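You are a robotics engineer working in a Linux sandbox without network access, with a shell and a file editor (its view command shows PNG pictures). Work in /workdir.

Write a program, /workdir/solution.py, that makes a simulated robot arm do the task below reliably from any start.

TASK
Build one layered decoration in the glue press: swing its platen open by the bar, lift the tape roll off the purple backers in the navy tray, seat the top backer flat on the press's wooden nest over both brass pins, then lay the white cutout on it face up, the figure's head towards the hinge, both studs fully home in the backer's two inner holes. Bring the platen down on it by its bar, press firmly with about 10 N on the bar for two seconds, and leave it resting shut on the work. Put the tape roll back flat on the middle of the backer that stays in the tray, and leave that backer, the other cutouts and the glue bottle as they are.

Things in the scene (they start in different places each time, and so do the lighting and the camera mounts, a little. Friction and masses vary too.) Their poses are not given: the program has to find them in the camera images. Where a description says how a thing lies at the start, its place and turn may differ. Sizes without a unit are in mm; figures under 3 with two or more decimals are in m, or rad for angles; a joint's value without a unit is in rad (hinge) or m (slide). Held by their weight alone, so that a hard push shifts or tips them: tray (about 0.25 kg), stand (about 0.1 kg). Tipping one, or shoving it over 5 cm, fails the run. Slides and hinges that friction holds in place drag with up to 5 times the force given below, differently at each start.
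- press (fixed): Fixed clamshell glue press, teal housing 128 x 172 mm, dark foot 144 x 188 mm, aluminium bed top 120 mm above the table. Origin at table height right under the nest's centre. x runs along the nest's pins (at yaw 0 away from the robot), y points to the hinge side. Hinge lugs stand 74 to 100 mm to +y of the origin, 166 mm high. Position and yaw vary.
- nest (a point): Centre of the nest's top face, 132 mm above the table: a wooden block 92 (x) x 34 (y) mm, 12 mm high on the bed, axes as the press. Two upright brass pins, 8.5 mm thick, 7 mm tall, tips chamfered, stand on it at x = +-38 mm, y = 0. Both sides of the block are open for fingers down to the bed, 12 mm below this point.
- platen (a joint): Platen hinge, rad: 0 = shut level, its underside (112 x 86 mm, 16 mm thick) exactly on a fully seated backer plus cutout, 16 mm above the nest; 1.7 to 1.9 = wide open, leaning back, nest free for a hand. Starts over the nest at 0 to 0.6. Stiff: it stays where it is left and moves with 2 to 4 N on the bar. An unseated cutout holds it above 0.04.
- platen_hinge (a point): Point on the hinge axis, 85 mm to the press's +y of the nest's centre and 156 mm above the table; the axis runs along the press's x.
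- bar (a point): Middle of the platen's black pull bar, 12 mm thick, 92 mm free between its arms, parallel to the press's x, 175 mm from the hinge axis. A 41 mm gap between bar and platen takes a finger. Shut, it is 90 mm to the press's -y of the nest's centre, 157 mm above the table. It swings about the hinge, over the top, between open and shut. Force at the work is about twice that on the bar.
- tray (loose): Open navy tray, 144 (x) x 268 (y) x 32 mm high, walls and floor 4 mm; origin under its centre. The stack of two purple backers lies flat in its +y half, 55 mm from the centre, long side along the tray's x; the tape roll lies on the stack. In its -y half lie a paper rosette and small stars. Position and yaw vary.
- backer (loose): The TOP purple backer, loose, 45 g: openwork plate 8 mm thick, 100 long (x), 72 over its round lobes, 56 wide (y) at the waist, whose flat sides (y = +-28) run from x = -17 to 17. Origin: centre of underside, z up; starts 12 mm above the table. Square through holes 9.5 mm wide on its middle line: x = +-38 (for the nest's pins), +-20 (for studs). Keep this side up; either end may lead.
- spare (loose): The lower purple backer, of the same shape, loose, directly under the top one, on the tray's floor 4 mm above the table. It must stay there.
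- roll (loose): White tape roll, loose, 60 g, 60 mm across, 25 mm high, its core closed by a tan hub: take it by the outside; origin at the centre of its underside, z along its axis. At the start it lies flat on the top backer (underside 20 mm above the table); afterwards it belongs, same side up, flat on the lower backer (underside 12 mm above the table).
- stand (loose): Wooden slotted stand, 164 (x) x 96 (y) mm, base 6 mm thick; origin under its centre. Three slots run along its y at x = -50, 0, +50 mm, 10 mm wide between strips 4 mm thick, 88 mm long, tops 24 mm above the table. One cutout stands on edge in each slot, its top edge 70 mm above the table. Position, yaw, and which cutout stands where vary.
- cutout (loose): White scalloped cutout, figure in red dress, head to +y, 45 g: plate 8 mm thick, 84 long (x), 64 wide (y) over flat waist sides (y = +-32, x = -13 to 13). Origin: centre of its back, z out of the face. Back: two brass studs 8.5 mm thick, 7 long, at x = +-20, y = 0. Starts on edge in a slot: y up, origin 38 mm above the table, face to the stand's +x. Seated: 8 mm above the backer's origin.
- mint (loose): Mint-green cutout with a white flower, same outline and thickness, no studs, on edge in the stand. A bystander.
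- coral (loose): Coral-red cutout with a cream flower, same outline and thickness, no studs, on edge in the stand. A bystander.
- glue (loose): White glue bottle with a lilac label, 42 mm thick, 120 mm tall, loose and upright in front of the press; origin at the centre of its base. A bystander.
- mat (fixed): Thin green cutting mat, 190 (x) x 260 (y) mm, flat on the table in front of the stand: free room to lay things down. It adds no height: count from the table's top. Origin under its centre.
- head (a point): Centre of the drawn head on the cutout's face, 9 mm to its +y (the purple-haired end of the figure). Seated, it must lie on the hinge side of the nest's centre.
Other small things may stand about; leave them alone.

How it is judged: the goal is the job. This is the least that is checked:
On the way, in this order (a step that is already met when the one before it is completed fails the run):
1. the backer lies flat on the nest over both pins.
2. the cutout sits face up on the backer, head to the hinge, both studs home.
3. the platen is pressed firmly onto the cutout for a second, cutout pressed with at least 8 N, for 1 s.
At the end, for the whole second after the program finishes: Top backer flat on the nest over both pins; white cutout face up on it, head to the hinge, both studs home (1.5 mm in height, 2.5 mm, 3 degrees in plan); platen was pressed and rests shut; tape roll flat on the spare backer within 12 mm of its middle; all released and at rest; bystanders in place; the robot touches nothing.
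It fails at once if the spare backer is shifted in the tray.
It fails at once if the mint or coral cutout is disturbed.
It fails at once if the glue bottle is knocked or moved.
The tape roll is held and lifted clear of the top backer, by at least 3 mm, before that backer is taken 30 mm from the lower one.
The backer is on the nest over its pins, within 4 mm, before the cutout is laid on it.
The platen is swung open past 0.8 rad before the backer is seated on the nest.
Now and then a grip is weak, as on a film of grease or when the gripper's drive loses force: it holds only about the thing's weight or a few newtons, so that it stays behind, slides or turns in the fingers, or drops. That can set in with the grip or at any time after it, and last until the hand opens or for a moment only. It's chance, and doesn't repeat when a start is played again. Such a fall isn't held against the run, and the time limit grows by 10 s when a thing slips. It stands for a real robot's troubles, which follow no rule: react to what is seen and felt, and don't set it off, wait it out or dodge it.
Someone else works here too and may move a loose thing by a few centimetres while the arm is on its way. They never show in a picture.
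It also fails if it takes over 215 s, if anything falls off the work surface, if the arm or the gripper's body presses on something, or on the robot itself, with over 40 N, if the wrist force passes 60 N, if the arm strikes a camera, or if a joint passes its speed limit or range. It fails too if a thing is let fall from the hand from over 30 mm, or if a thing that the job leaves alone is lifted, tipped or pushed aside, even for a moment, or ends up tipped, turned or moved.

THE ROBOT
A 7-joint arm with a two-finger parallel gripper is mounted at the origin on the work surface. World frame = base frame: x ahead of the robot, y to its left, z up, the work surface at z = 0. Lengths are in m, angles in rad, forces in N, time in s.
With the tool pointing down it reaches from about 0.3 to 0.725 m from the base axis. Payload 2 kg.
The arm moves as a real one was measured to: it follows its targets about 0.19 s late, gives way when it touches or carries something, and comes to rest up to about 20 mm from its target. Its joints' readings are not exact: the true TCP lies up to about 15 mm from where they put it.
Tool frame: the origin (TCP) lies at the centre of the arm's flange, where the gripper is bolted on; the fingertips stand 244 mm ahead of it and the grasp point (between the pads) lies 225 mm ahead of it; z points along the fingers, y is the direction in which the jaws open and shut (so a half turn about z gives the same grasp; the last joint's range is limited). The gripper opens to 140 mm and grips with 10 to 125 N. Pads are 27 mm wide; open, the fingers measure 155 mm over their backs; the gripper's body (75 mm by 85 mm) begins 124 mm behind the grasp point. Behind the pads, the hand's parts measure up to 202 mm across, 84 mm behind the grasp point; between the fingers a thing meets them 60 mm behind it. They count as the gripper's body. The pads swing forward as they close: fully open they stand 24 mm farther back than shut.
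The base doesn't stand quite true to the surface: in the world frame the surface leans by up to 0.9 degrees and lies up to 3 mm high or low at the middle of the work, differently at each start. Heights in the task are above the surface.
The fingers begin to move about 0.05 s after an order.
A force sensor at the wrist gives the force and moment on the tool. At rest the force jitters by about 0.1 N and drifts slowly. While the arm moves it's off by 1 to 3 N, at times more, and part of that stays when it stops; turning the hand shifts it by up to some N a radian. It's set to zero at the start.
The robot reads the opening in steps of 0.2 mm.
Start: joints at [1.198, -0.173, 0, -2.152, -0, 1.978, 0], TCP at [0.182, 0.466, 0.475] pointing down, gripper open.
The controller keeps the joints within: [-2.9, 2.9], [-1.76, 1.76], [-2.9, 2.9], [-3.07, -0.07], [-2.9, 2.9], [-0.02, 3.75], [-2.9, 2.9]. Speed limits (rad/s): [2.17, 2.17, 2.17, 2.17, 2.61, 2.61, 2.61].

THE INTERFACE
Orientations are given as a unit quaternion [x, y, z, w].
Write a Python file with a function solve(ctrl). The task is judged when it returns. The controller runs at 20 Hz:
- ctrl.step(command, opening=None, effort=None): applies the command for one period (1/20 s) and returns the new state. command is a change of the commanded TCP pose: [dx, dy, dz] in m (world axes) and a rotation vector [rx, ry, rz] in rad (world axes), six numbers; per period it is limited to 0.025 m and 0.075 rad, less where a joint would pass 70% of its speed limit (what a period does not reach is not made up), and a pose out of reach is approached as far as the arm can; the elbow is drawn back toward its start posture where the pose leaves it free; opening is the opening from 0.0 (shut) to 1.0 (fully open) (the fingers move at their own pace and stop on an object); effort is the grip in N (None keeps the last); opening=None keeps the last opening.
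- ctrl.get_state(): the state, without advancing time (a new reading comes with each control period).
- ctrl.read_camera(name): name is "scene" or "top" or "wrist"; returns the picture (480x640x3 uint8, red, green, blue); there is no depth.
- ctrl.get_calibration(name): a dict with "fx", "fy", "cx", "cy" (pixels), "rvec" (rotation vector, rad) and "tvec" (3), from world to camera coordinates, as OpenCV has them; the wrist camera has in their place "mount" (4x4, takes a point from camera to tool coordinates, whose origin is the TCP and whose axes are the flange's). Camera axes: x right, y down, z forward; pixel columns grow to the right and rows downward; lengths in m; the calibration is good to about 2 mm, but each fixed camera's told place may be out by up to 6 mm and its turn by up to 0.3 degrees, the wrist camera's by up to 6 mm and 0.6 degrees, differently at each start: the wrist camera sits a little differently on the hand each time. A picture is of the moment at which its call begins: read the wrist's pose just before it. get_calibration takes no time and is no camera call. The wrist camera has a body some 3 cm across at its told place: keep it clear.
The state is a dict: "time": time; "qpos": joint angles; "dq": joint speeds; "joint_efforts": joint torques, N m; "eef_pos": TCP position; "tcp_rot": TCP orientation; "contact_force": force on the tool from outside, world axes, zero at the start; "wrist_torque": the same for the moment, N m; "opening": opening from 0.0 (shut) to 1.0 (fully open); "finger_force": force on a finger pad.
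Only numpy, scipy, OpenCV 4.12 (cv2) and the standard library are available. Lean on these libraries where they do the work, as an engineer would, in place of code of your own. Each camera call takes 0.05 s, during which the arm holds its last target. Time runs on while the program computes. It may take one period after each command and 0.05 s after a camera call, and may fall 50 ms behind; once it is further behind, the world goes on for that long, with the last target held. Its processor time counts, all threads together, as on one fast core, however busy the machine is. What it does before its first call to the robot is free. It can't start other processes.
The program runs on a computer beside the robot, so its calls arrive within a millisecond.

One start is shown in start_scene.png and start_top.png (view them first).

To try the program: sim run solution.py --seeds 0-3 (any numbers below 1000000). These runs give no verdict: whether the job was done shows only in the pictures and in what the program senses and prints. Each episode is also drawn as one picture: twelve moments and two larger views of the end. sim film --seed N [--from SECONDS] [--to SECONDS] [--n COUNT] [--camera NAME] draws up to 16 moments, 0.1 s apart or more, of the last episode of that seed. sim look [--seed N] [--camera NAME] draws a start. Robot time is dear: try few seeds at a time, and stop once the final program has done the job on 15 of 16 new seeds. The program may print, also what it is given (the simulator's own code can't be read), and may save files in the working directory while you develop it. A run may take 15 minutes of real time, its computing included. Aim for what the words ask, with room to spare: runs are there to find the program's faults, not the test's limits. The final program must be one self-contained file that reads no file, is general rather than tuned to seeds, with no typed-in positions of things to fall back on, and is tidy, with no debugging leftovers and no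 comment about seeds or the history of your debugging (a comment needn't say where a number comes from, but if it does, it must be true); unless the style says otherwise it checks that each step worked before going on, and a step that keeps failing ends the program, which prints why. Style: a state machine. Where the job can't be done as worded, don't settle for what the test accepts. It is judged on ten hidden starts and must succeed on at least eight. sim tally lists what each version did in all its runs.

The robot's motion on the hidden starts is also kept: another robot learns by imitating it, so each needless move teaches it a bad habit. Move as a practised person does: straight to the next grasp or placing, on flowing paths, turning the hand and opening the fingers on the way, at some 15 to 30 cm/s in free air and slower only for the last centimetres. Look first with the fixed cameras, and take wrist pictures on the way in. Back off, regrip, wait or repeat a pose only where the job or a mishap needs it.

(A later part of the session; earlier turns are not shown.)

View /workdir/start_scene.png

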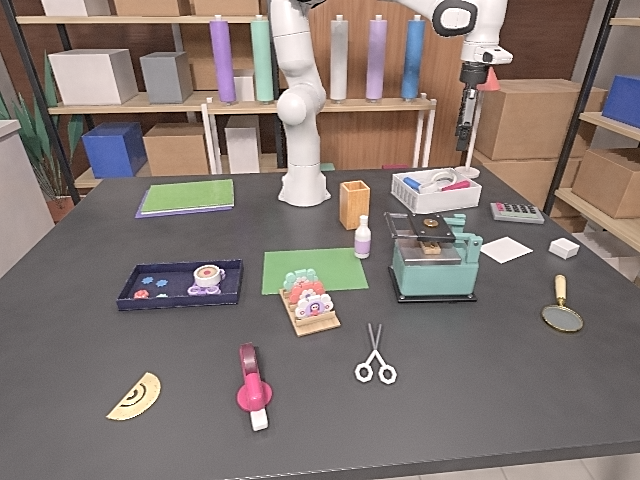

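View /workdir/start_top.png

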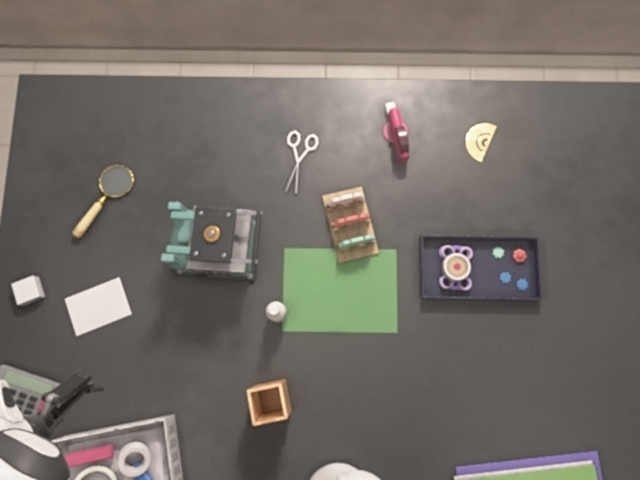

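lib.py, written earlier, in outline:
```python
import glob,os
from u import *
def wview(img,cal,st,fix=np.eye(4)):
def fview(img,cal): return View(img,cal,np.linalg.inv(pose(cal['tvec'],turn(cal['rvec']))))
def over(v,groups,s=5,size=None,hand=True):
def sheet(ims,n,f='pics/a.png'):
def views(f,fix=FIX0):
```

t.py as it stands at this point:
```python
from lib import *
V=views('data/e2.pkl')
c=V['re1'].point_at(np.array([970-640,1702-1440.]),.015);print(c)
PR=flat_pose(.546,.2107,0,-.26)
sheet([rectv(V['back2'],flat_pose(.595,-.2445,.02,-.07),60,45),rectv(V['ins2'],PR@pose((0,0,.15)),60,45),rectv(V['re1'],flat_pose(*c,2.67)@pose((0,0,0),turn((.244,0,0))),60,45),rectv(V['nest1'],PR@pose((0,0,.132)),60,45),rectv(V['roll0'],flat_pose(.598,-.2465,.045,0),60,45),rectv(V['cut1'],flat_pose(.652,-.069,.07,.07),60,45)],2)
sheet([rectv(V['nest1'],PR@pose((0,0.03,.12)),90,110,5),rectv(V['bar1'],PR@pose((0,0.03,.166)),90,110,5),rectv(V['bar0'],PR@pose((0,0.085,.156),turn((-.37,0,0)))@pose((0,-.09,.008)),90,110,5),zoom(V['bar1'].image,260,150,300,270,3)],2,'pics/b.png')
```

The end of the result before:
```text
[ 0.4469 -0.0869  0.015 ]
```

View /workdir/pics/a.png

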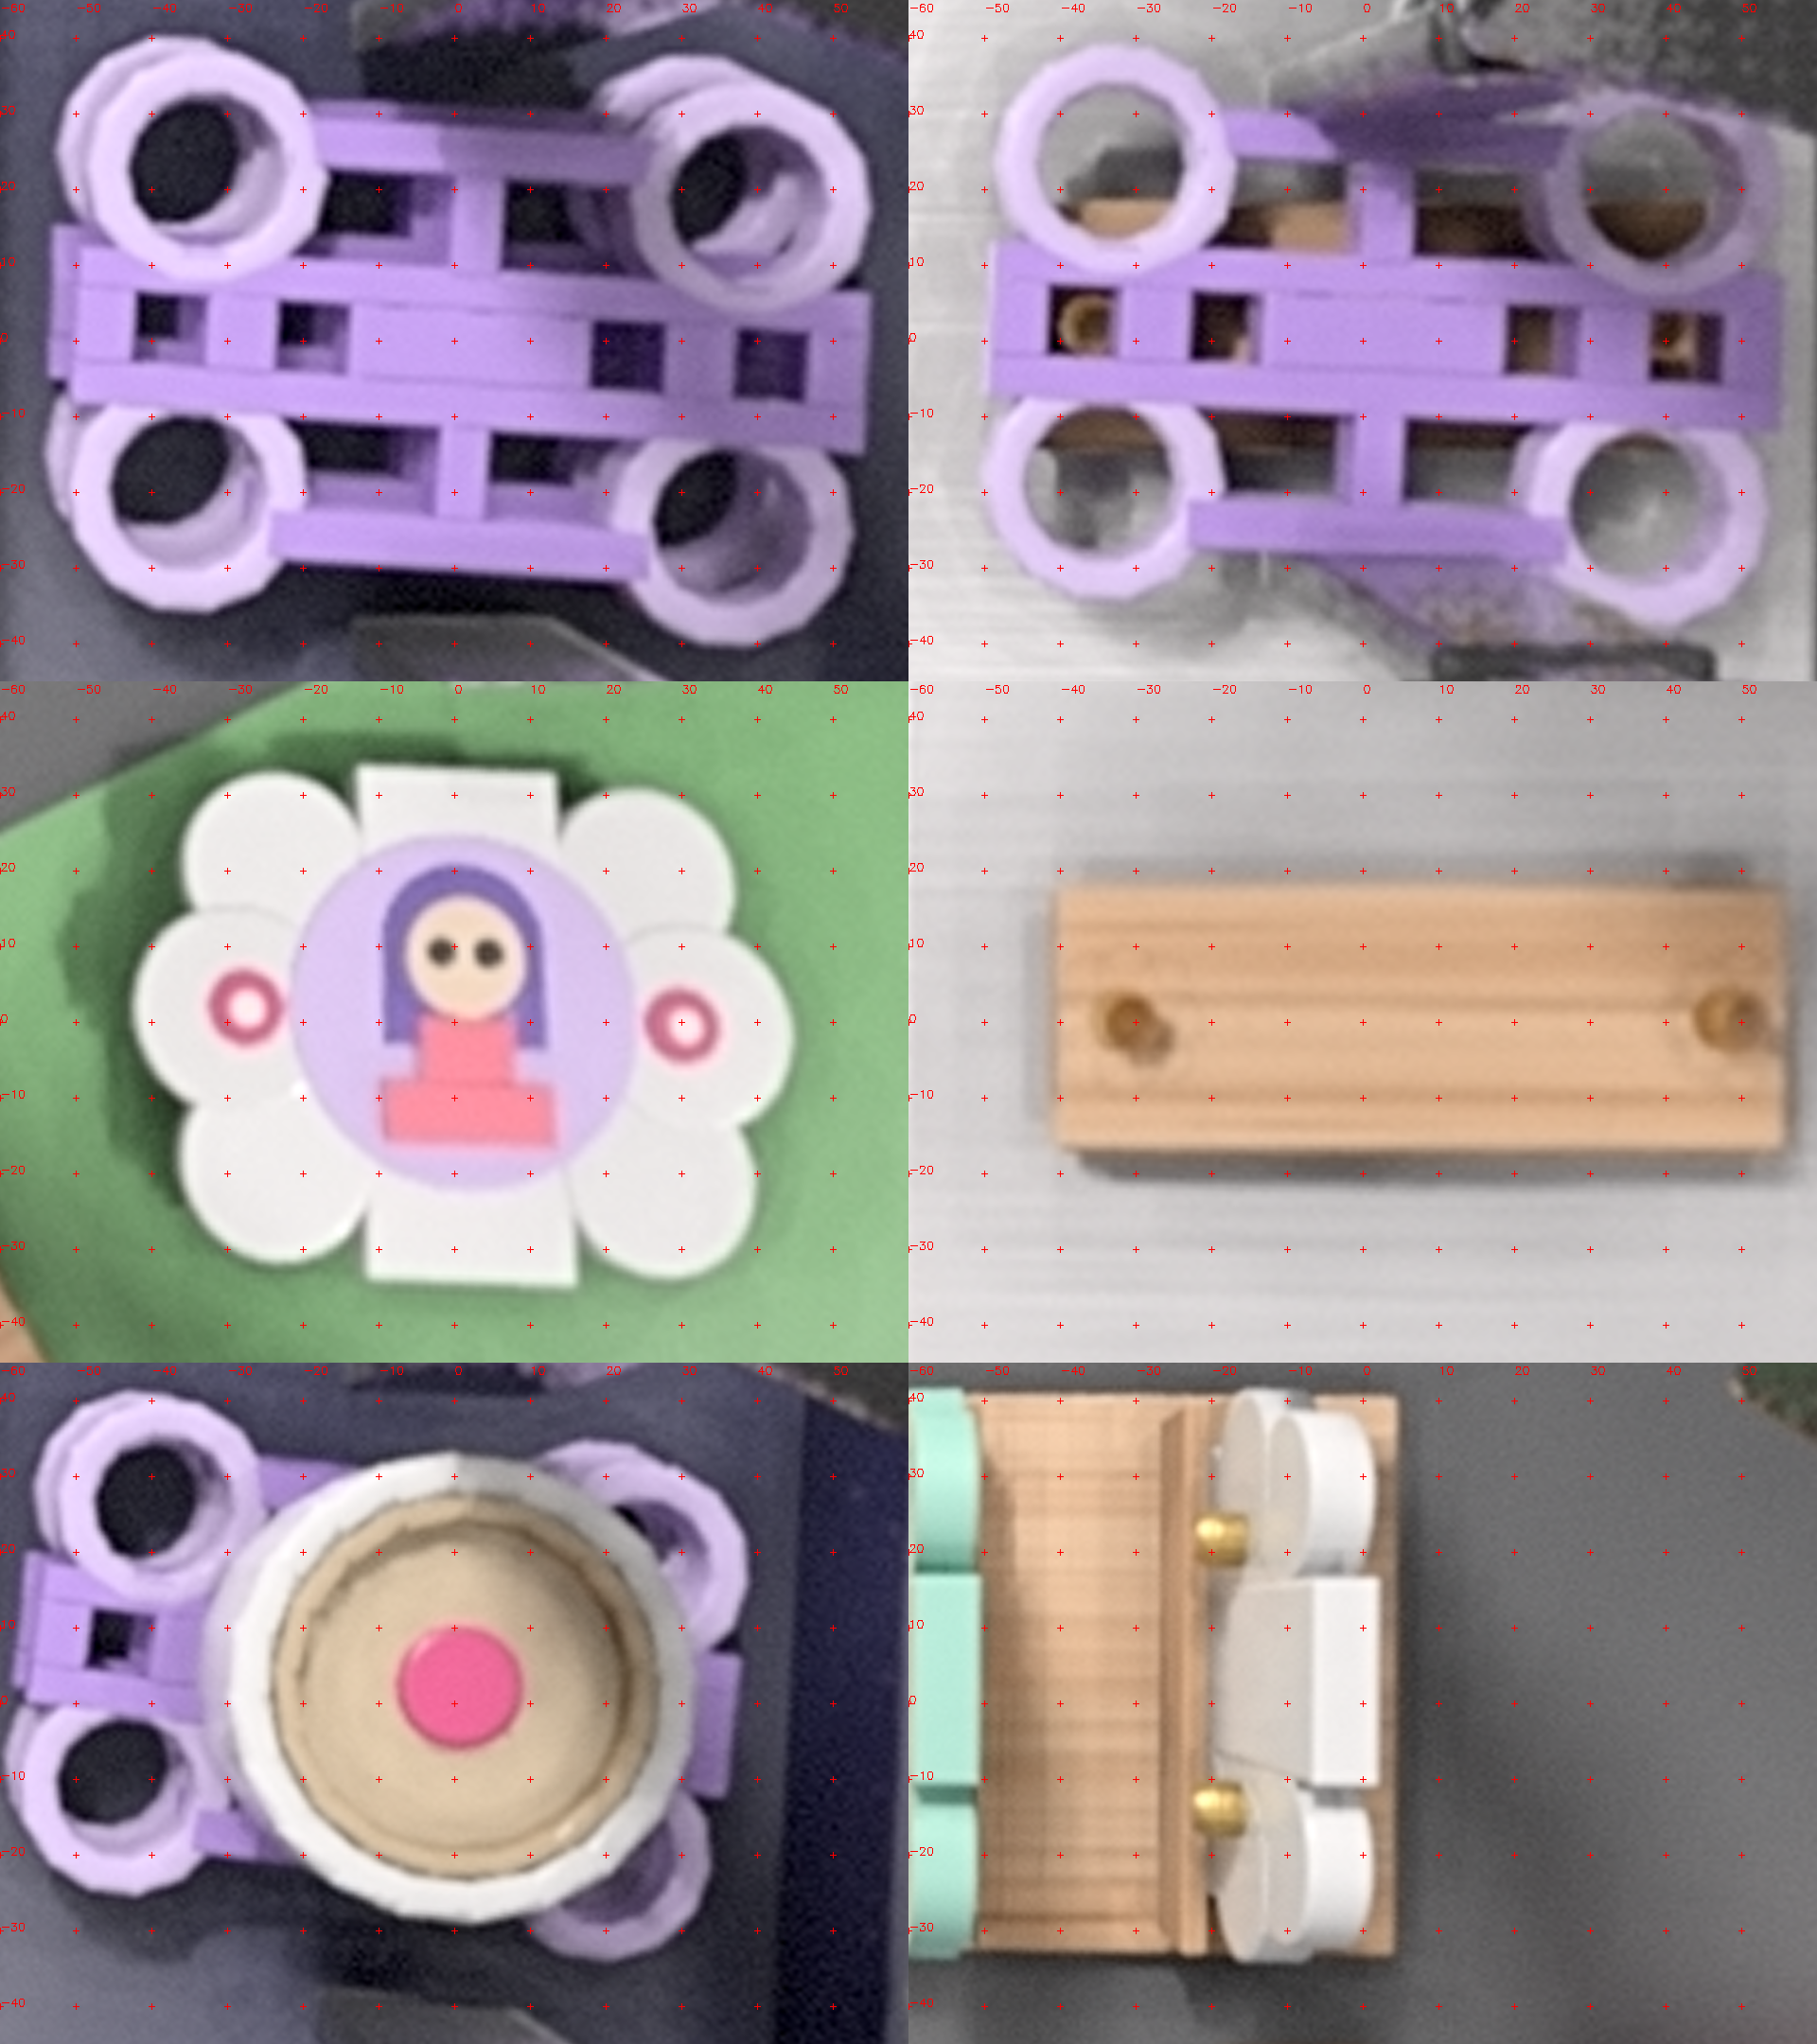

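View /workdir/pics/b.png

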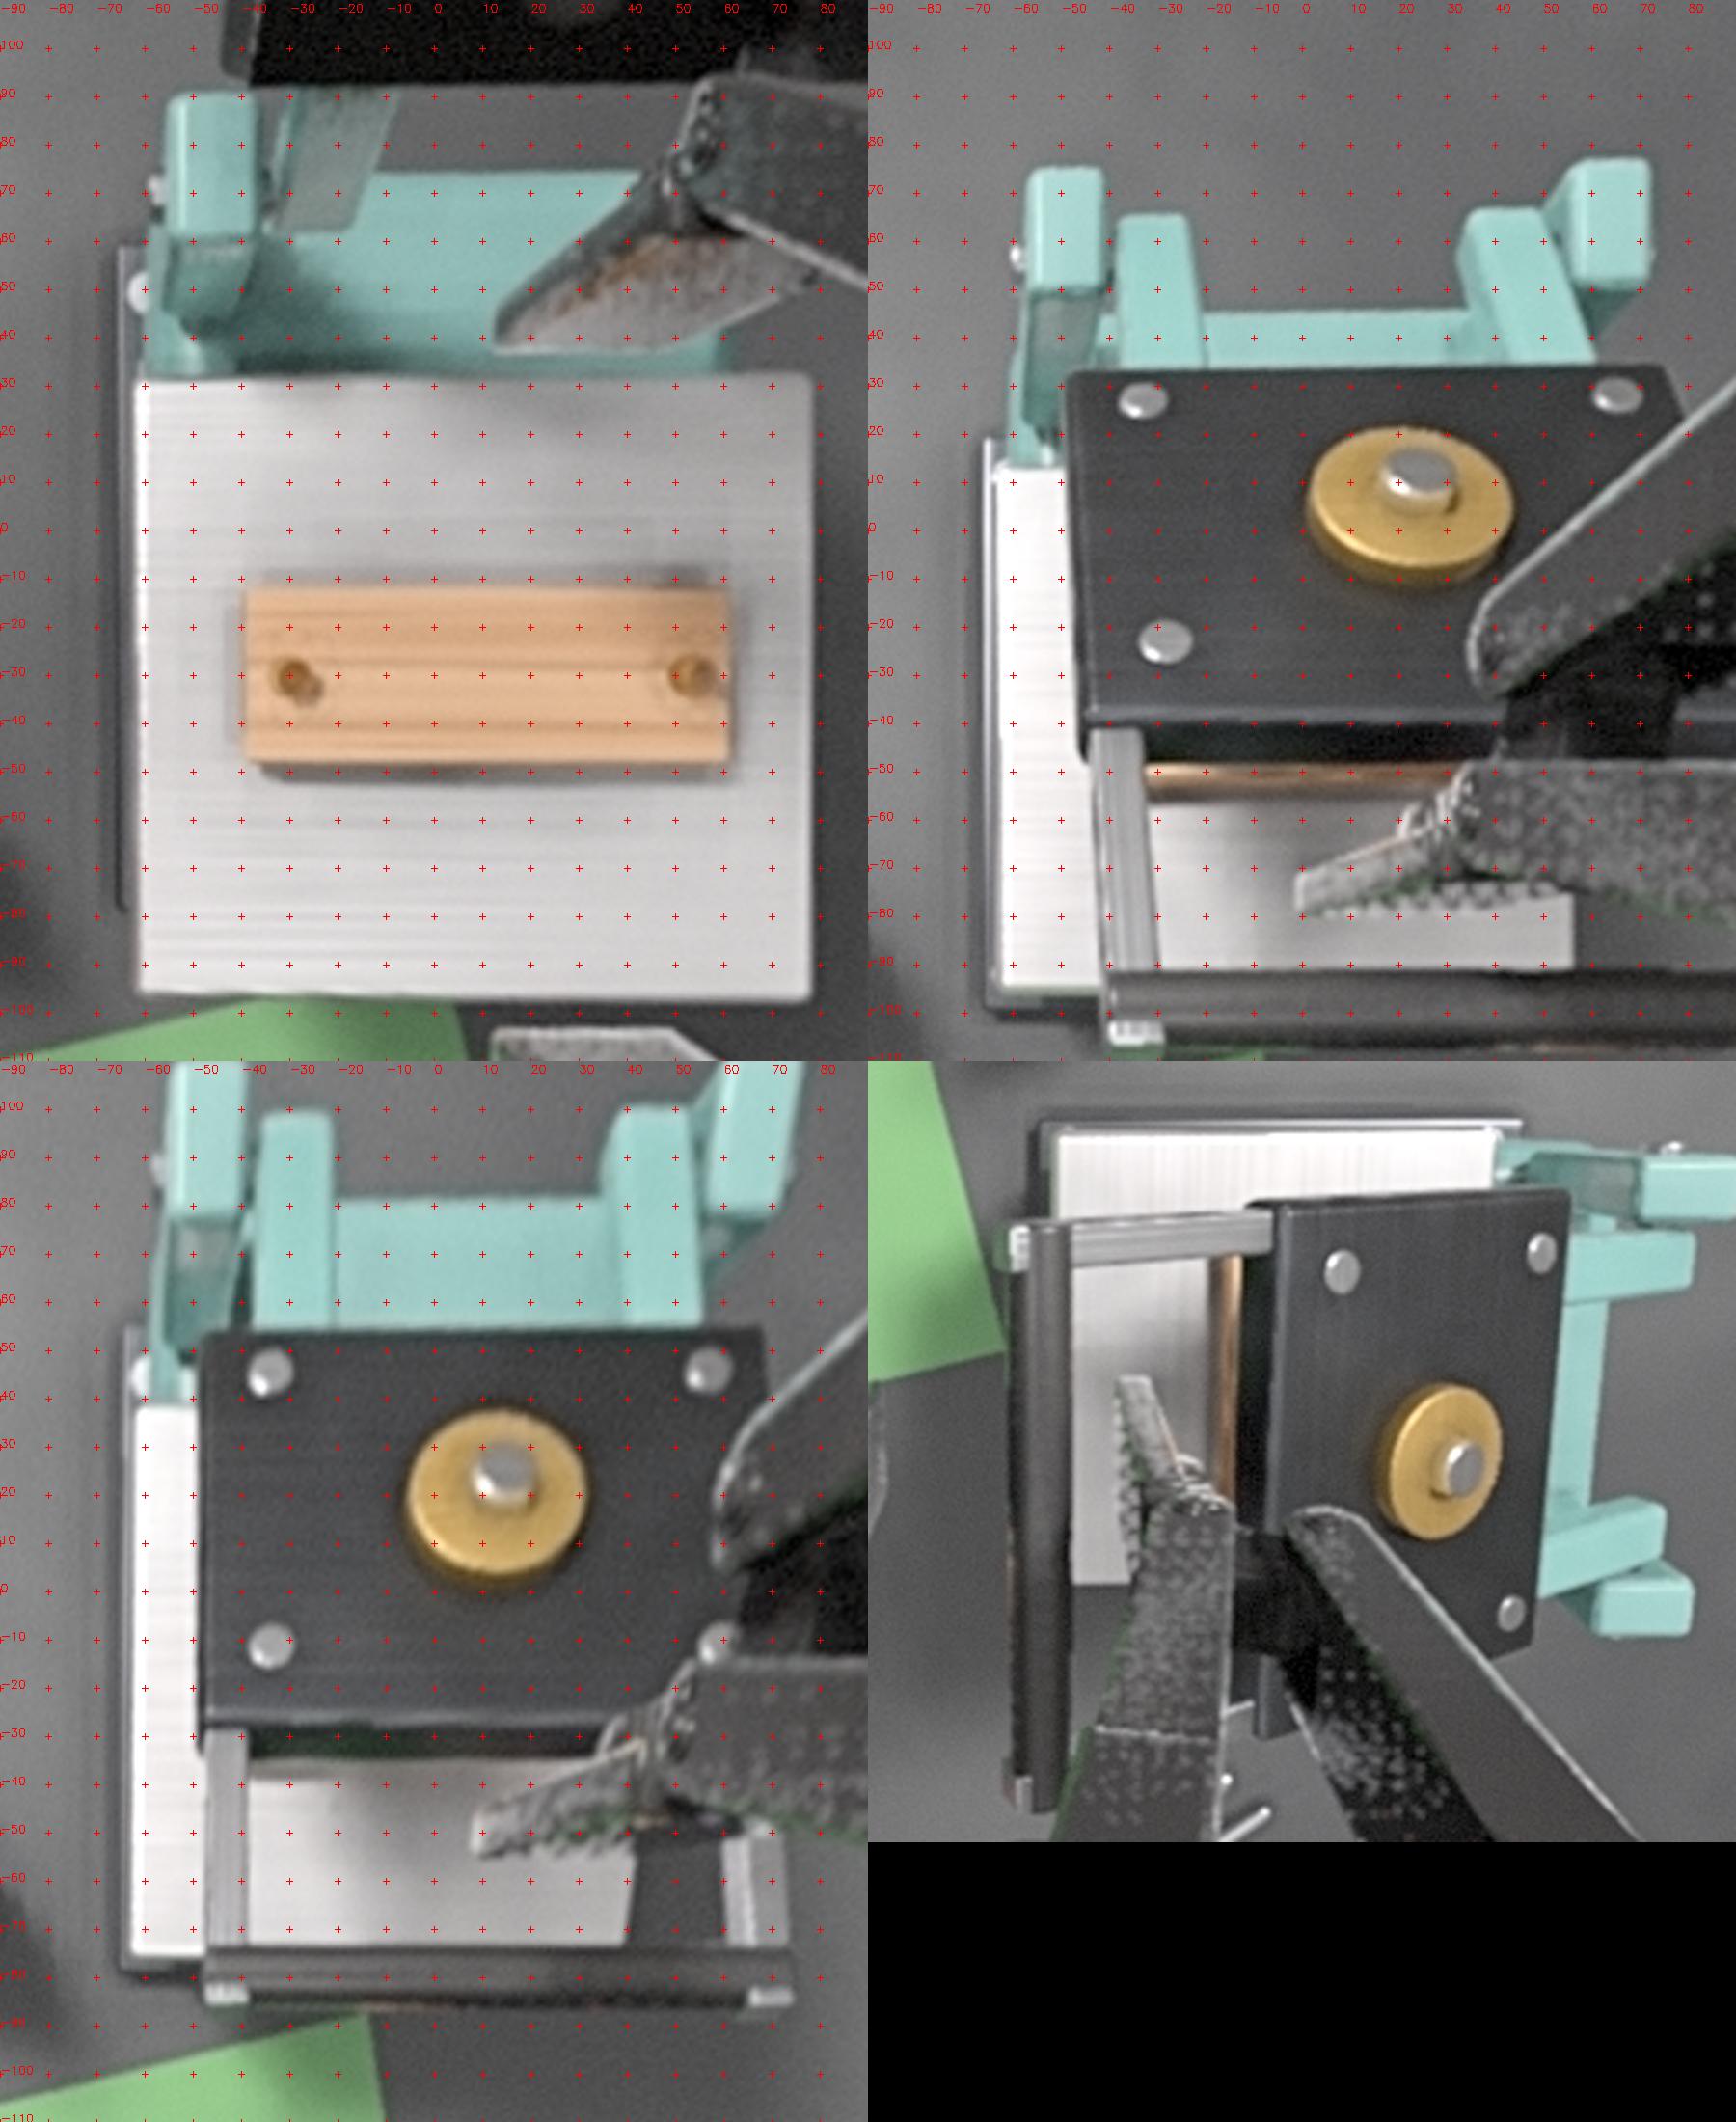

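```bash
cd /workdir; cat > t.py <<'E'
from lib import *
from scipy.optimize import least_squares
V=views('data/e2.pkl');V.update({'1'+k:v for k,v in views('data/e1.pkl').items()})
def matedges(v):
    hsv=cv2.cvtColor(v.image,cv2.COLOR_RGB2HSV);m=cv2.inRange(hsv,(42,50,90),(68,255,255))
    c=max(cv2.findContours(m,0,1)[0],key=cv2.contourArea)[:,0].astype(float)
    t=np.roll(c,-4,0)-np.roll(c,4,0);n=t[:,::-1]*(-1,1)/np.linalg.norm(t,axis=1)[:,None]
    g,s=find_edges(v,c,n,2,None);p=c+n*g[:,None]
    out=sample(v.image,p+4*n).astype(float);ok=(np.ptp(out,axis=1)<12)&(out.mean(1)>65)&(out.mean(1)<135)&v.unobstructed(p)
    return p[ok][::3]
names=['bar0','bar1','open','nest0','nest1','roll2','roll4','back0','ins0','cut0','cut3','re0','re1','1mov','1press','1stand','1mat1','1tray']
E={n:matedges(V[n]) for n in names}
def res(x,n,k):
    v=V[n];u=(E[n]-v.centre-k[3:5])/(v.focal*(1+k[:2]));u=u*(1+k[2]*(u**2).sum(1,keepdims=True))
    d=np.c_[u,np.ones(len(u))]@v.camera[:3,:3].T;F=pose(x[:3],turn(x[3:6]));Fi=np.linalg.inv(F);o=apply(Fi,v.camera[:3,3]);d=d@Fi[:3,:3].T
    p=o+d*(-o[2]/d[:,2:]);return np.maximum(abs(p[:,0])-.095,abs(p[:,1])-.13)*1000
for n in names:
    r=least_squares(lambda x:np.r_[res(x,n,np.zeros(5)),x[2]*10,x[3:5]*3],[.445,0,0,0,0,0],loss='soft_l1',f_scale=.5);print(n,len(E[n]),r.x*1000,np.median(abs(r.fun)).round(2))
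for free in ([0,0,0,0,0],[1,1,0,0,0],[0,0,1,0,0],[1,1,1,0,0],[1,1,1,1,1]):
    r=least_squares(lambda x:np.concatenate([res(x[:6],n,x[6:]*free) for n in names if n[0]!='r']),[.445,0,0,0,0,0,0,0,0,0,0],loss='soft_l1',f_scale=.5);print(free,r.x[:6]*1000,r.x[6:],np.median(abs(r.fun)).round(2))
for free in ([0,0,1,0,0],[1,1,1,0,0]):
    N=len(names);r=least_squares(lambda x:np.concatenate([res(x[5+6*i:11+6*i],n,x[:5]*free) for i,n in enumerate(names)]+[x[5:].reshape(-1,6)[:,2:5].ravel()*30]),np.r_[np.zeros(5),np.tile([.445,0,0,0,0,0],N)],loss='soft_l1',f_scale=.5,max_nfev=40);print(free,r.x[:5],np.median(abs(r.fun)).round(2));print(r.x[5:].reshape(-1,6)*1000)
E
python3 t.py
```

```text
bar0 183 [455.4961  -7.3928  10.9904  -2.8504 -24.9724 -20.4875] 0.07
bar1 205 [455.0383  -5.9084  10.6891  -2.5832 -24.5317 -17.5239] 0.05
open 92 [455.1107  -4.0755  12.131    2.8916 -34.5338 -23.8864] 0.08
nest0 160 [455.7913  -8.378   12.0748  -3.3984 -27.3379 -23.6894] 0.08
nest1 139 [454.6303  -4.818   11.0267   0.1424 -29.274  -18.2843] 0.06
roll2 81 [447.7019 -38.6268 107.9494 -28.4028  -8.1714 -14.6246] 0.1
roll4 213 [454.5502  -5.6963  10.2281  -3.5508 -20.6158 -13.9939] 0.1
back0 74 [440.8922 -61.4641 187.0563 -52.6763  -6.3958 -15.4436] 0.1
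ins0 149 [454.8794  -5.3371  11.0717  -2.4191 -29.1814 -17.7514] 0.06
cut0 73 [454.6787  -7.3233   6.4109 -21.3275 -30.0543 -14.0529] 0.13
cut3 84 [454.9866  -8.7675   6.3307 -13.9823 -27.7671 -16.5512] 0.16
re0 131 [452.5584  -7.7789   8.8123 -10.37   -21.6286 -13.2555] 0.06
re1 108 [452.7108  -6.3974   8.1644  -8.7245 -19.3449 -12.1539] 0.03
1mov 99 [453.0413  -2.4581  13.2804   5.358  -20.4774 -24.4143] 0.1
1press 165 [455.3537  -7.2132  11.223   -4.4265 -28.5254 -20.9862] 0.11
1stand 161 [455.3471  -8.9208   8.1842 -10.6936 -20.8249 -18.0779] 0.11
1mat1 208 [454.3742  -6.7961   9.3867  -2.9074 -18.9472 -13.8938] 0.11
1tray 91 [446.1761 -35.419  131.9086 -45.7636  -8.9011 -16.1348] 0.07
[0, 0, 0, 0, 0] [454.815   -8.0191   7.9933  -7.616  -20.9334 -20.9666] [0. 0. 0. 0. 0.] 0.75
[1, 1, 0, 0, 0] [455.8383  -8.3167   4.2355 -12.7204 -22.6343 -19.6132] [0.0063 0.0127 0.     0.     0.    ] 0.76
[0, 0, 1, 0, 0] [455.0124  -8.1875   6.672   -4.2028 -23.5018 -20.2148] [ 0.      0.     -0.0074  0.      0.    ] 0.75
[1, 1, 1, 0, 0] [455.6266  -8.4673   5.0992  -8.6422 -24.5955 -18.7247] [-0.0001  0.0067 -0.0093  0.      0.    ] 0.71
[1, 1, 1, 1, 1] [452.937   -7.5532  -0.537  -12.3199 -24.6864 -17.9897] [ 0.0106  0.0217 -0.0069 -0.4401  3.5308] 0.46
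[0, 0, 1, 0, 0] [ 0.0014 -0.0002  0.0024  0.0006  0.0021] 0.08
[[455.4614  -7.3825  11.2778  -3.8202 -22.9765 -20.8513]
 [454.9981  -5.9007  10.9954  -3.9022 -22.6221 -17.934 ]
 [455.0438  -4.0877  12.7673  -1.2635 -29.8141 -24.1361]
 [455.7435  -8.3585  12.4374  -4.4912 -25.0015 -24.1223]
 [454.5893  -4.8078  11.528   -2.7841 -25.8175 -18.6986]
 [453.9875 -10.6138   7.5368  -0.2447   0.1852 -12.6948]
 [454.5315  -5.7428  10.4091  -3.6368 -19.4662 -14.2255]
 [453.2334 -12.1709  15.1356  -1.9721   5.9272 -12.0352]
 [454.8321  -5.3221  11.5725  -5.1397 -26.0681 -18.1977]
 [481.5505  64.6376 349.3127  -2.1525  -1.6145  26.5202]
 [454.8355  -9.1745   6.7802   2.125  -13.2128 -17.9781]
 [452.6223  -7.8069   8.8648  -7.5254 -19.0802 -13.466 ]
 [453.0841  -6.5128   7.3209  -8.8504  -4.662  -12.9681]
 [452.8158  -2.3512  14.682    0.5738 -16.6648 -25.3396]
 [455.3064  -7.1945  11.6118  -5.781  -26.371  -21.4813]
 [455.3328  -8.9122   8.4548 -10.2611 -18.0561 -18.1556]
 [454.3645  -6.8043   9.5164  -3.1805 -18.5292 -14.0019]
 [454.0399 -10.5122   8.3003  -1.2214   1.8917 -14.4736]]
[1, 1, 1, 0, 0] [ 0.035   0.0362  0.0029  0.0063 -0.0296] 0.09
[[459.0359  -8.2161  -5.4837  -2.3014 -16.2678 -20.9137]
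 [457.9965  -6.5933  -3.1174  -2.4488 -15.8798 -18.0133]
 [458.4879  -5.3072  -4.8828   0.2929 -24.2168 -24.0391]
 [460.0348  -9.1288  -6.4058  -2.9552 -17.6392 -24.2815]
 [457.5249  -5.4586  -2.1224  -1.5863 -18.9397 -18.7764]
 [455.7439 -13.3592   7.0793  -1.5288   5.2463 -13.1134]
 [456.9447  -5.6672  -1.0985  -3.9361 -12.6978 -14.3325]
 [454.8554 -14.5905  13.9114  -3.4276  11.1698 -12.4208]
 [457.7485  -6.0168  -2.1144  -3.9209 -19.3328 -18.2776]
 [456.9877  -7.7249  -3.8255  -0.0998  -6.8315 -16.2448]
 [457.6813  -8.8692  -5.508    0.4757  -7.6615 -17.8843]
 [450.5883  -6.8103  -2.0219 -10.6386 -25.0902 -13.4936]
 [451.5182  -5.7561  -1.9083 -13.0876  -7.4649 -13.116 ]
 [456.2088   0.4499  -2.5367  -3.4534  -9.8516 -25.5608]
 [458.9929  -8.0015  -6.2417  -4.9169 -20.0886 -21.5006]
 [458.1698  -8.9572  -4.8381 -10.7363 -11.6865 -18.1765]
 [456.4611  -6.666   -1.4381  -3.8431 -12.0267 -14.101 ]
 [455.981  -12.6284   7.8416  -2.9592   6.5342 -14.8863]]
/workdir/t.py:7: RuntimeWarning: invalid value encountered in divide
  t=np.roll(c,-4,0)-np.roll(c,4,0);n=t[:,::-1]*(-1,1)/np.linalg.norm(t,axis=1)[:,None]
```

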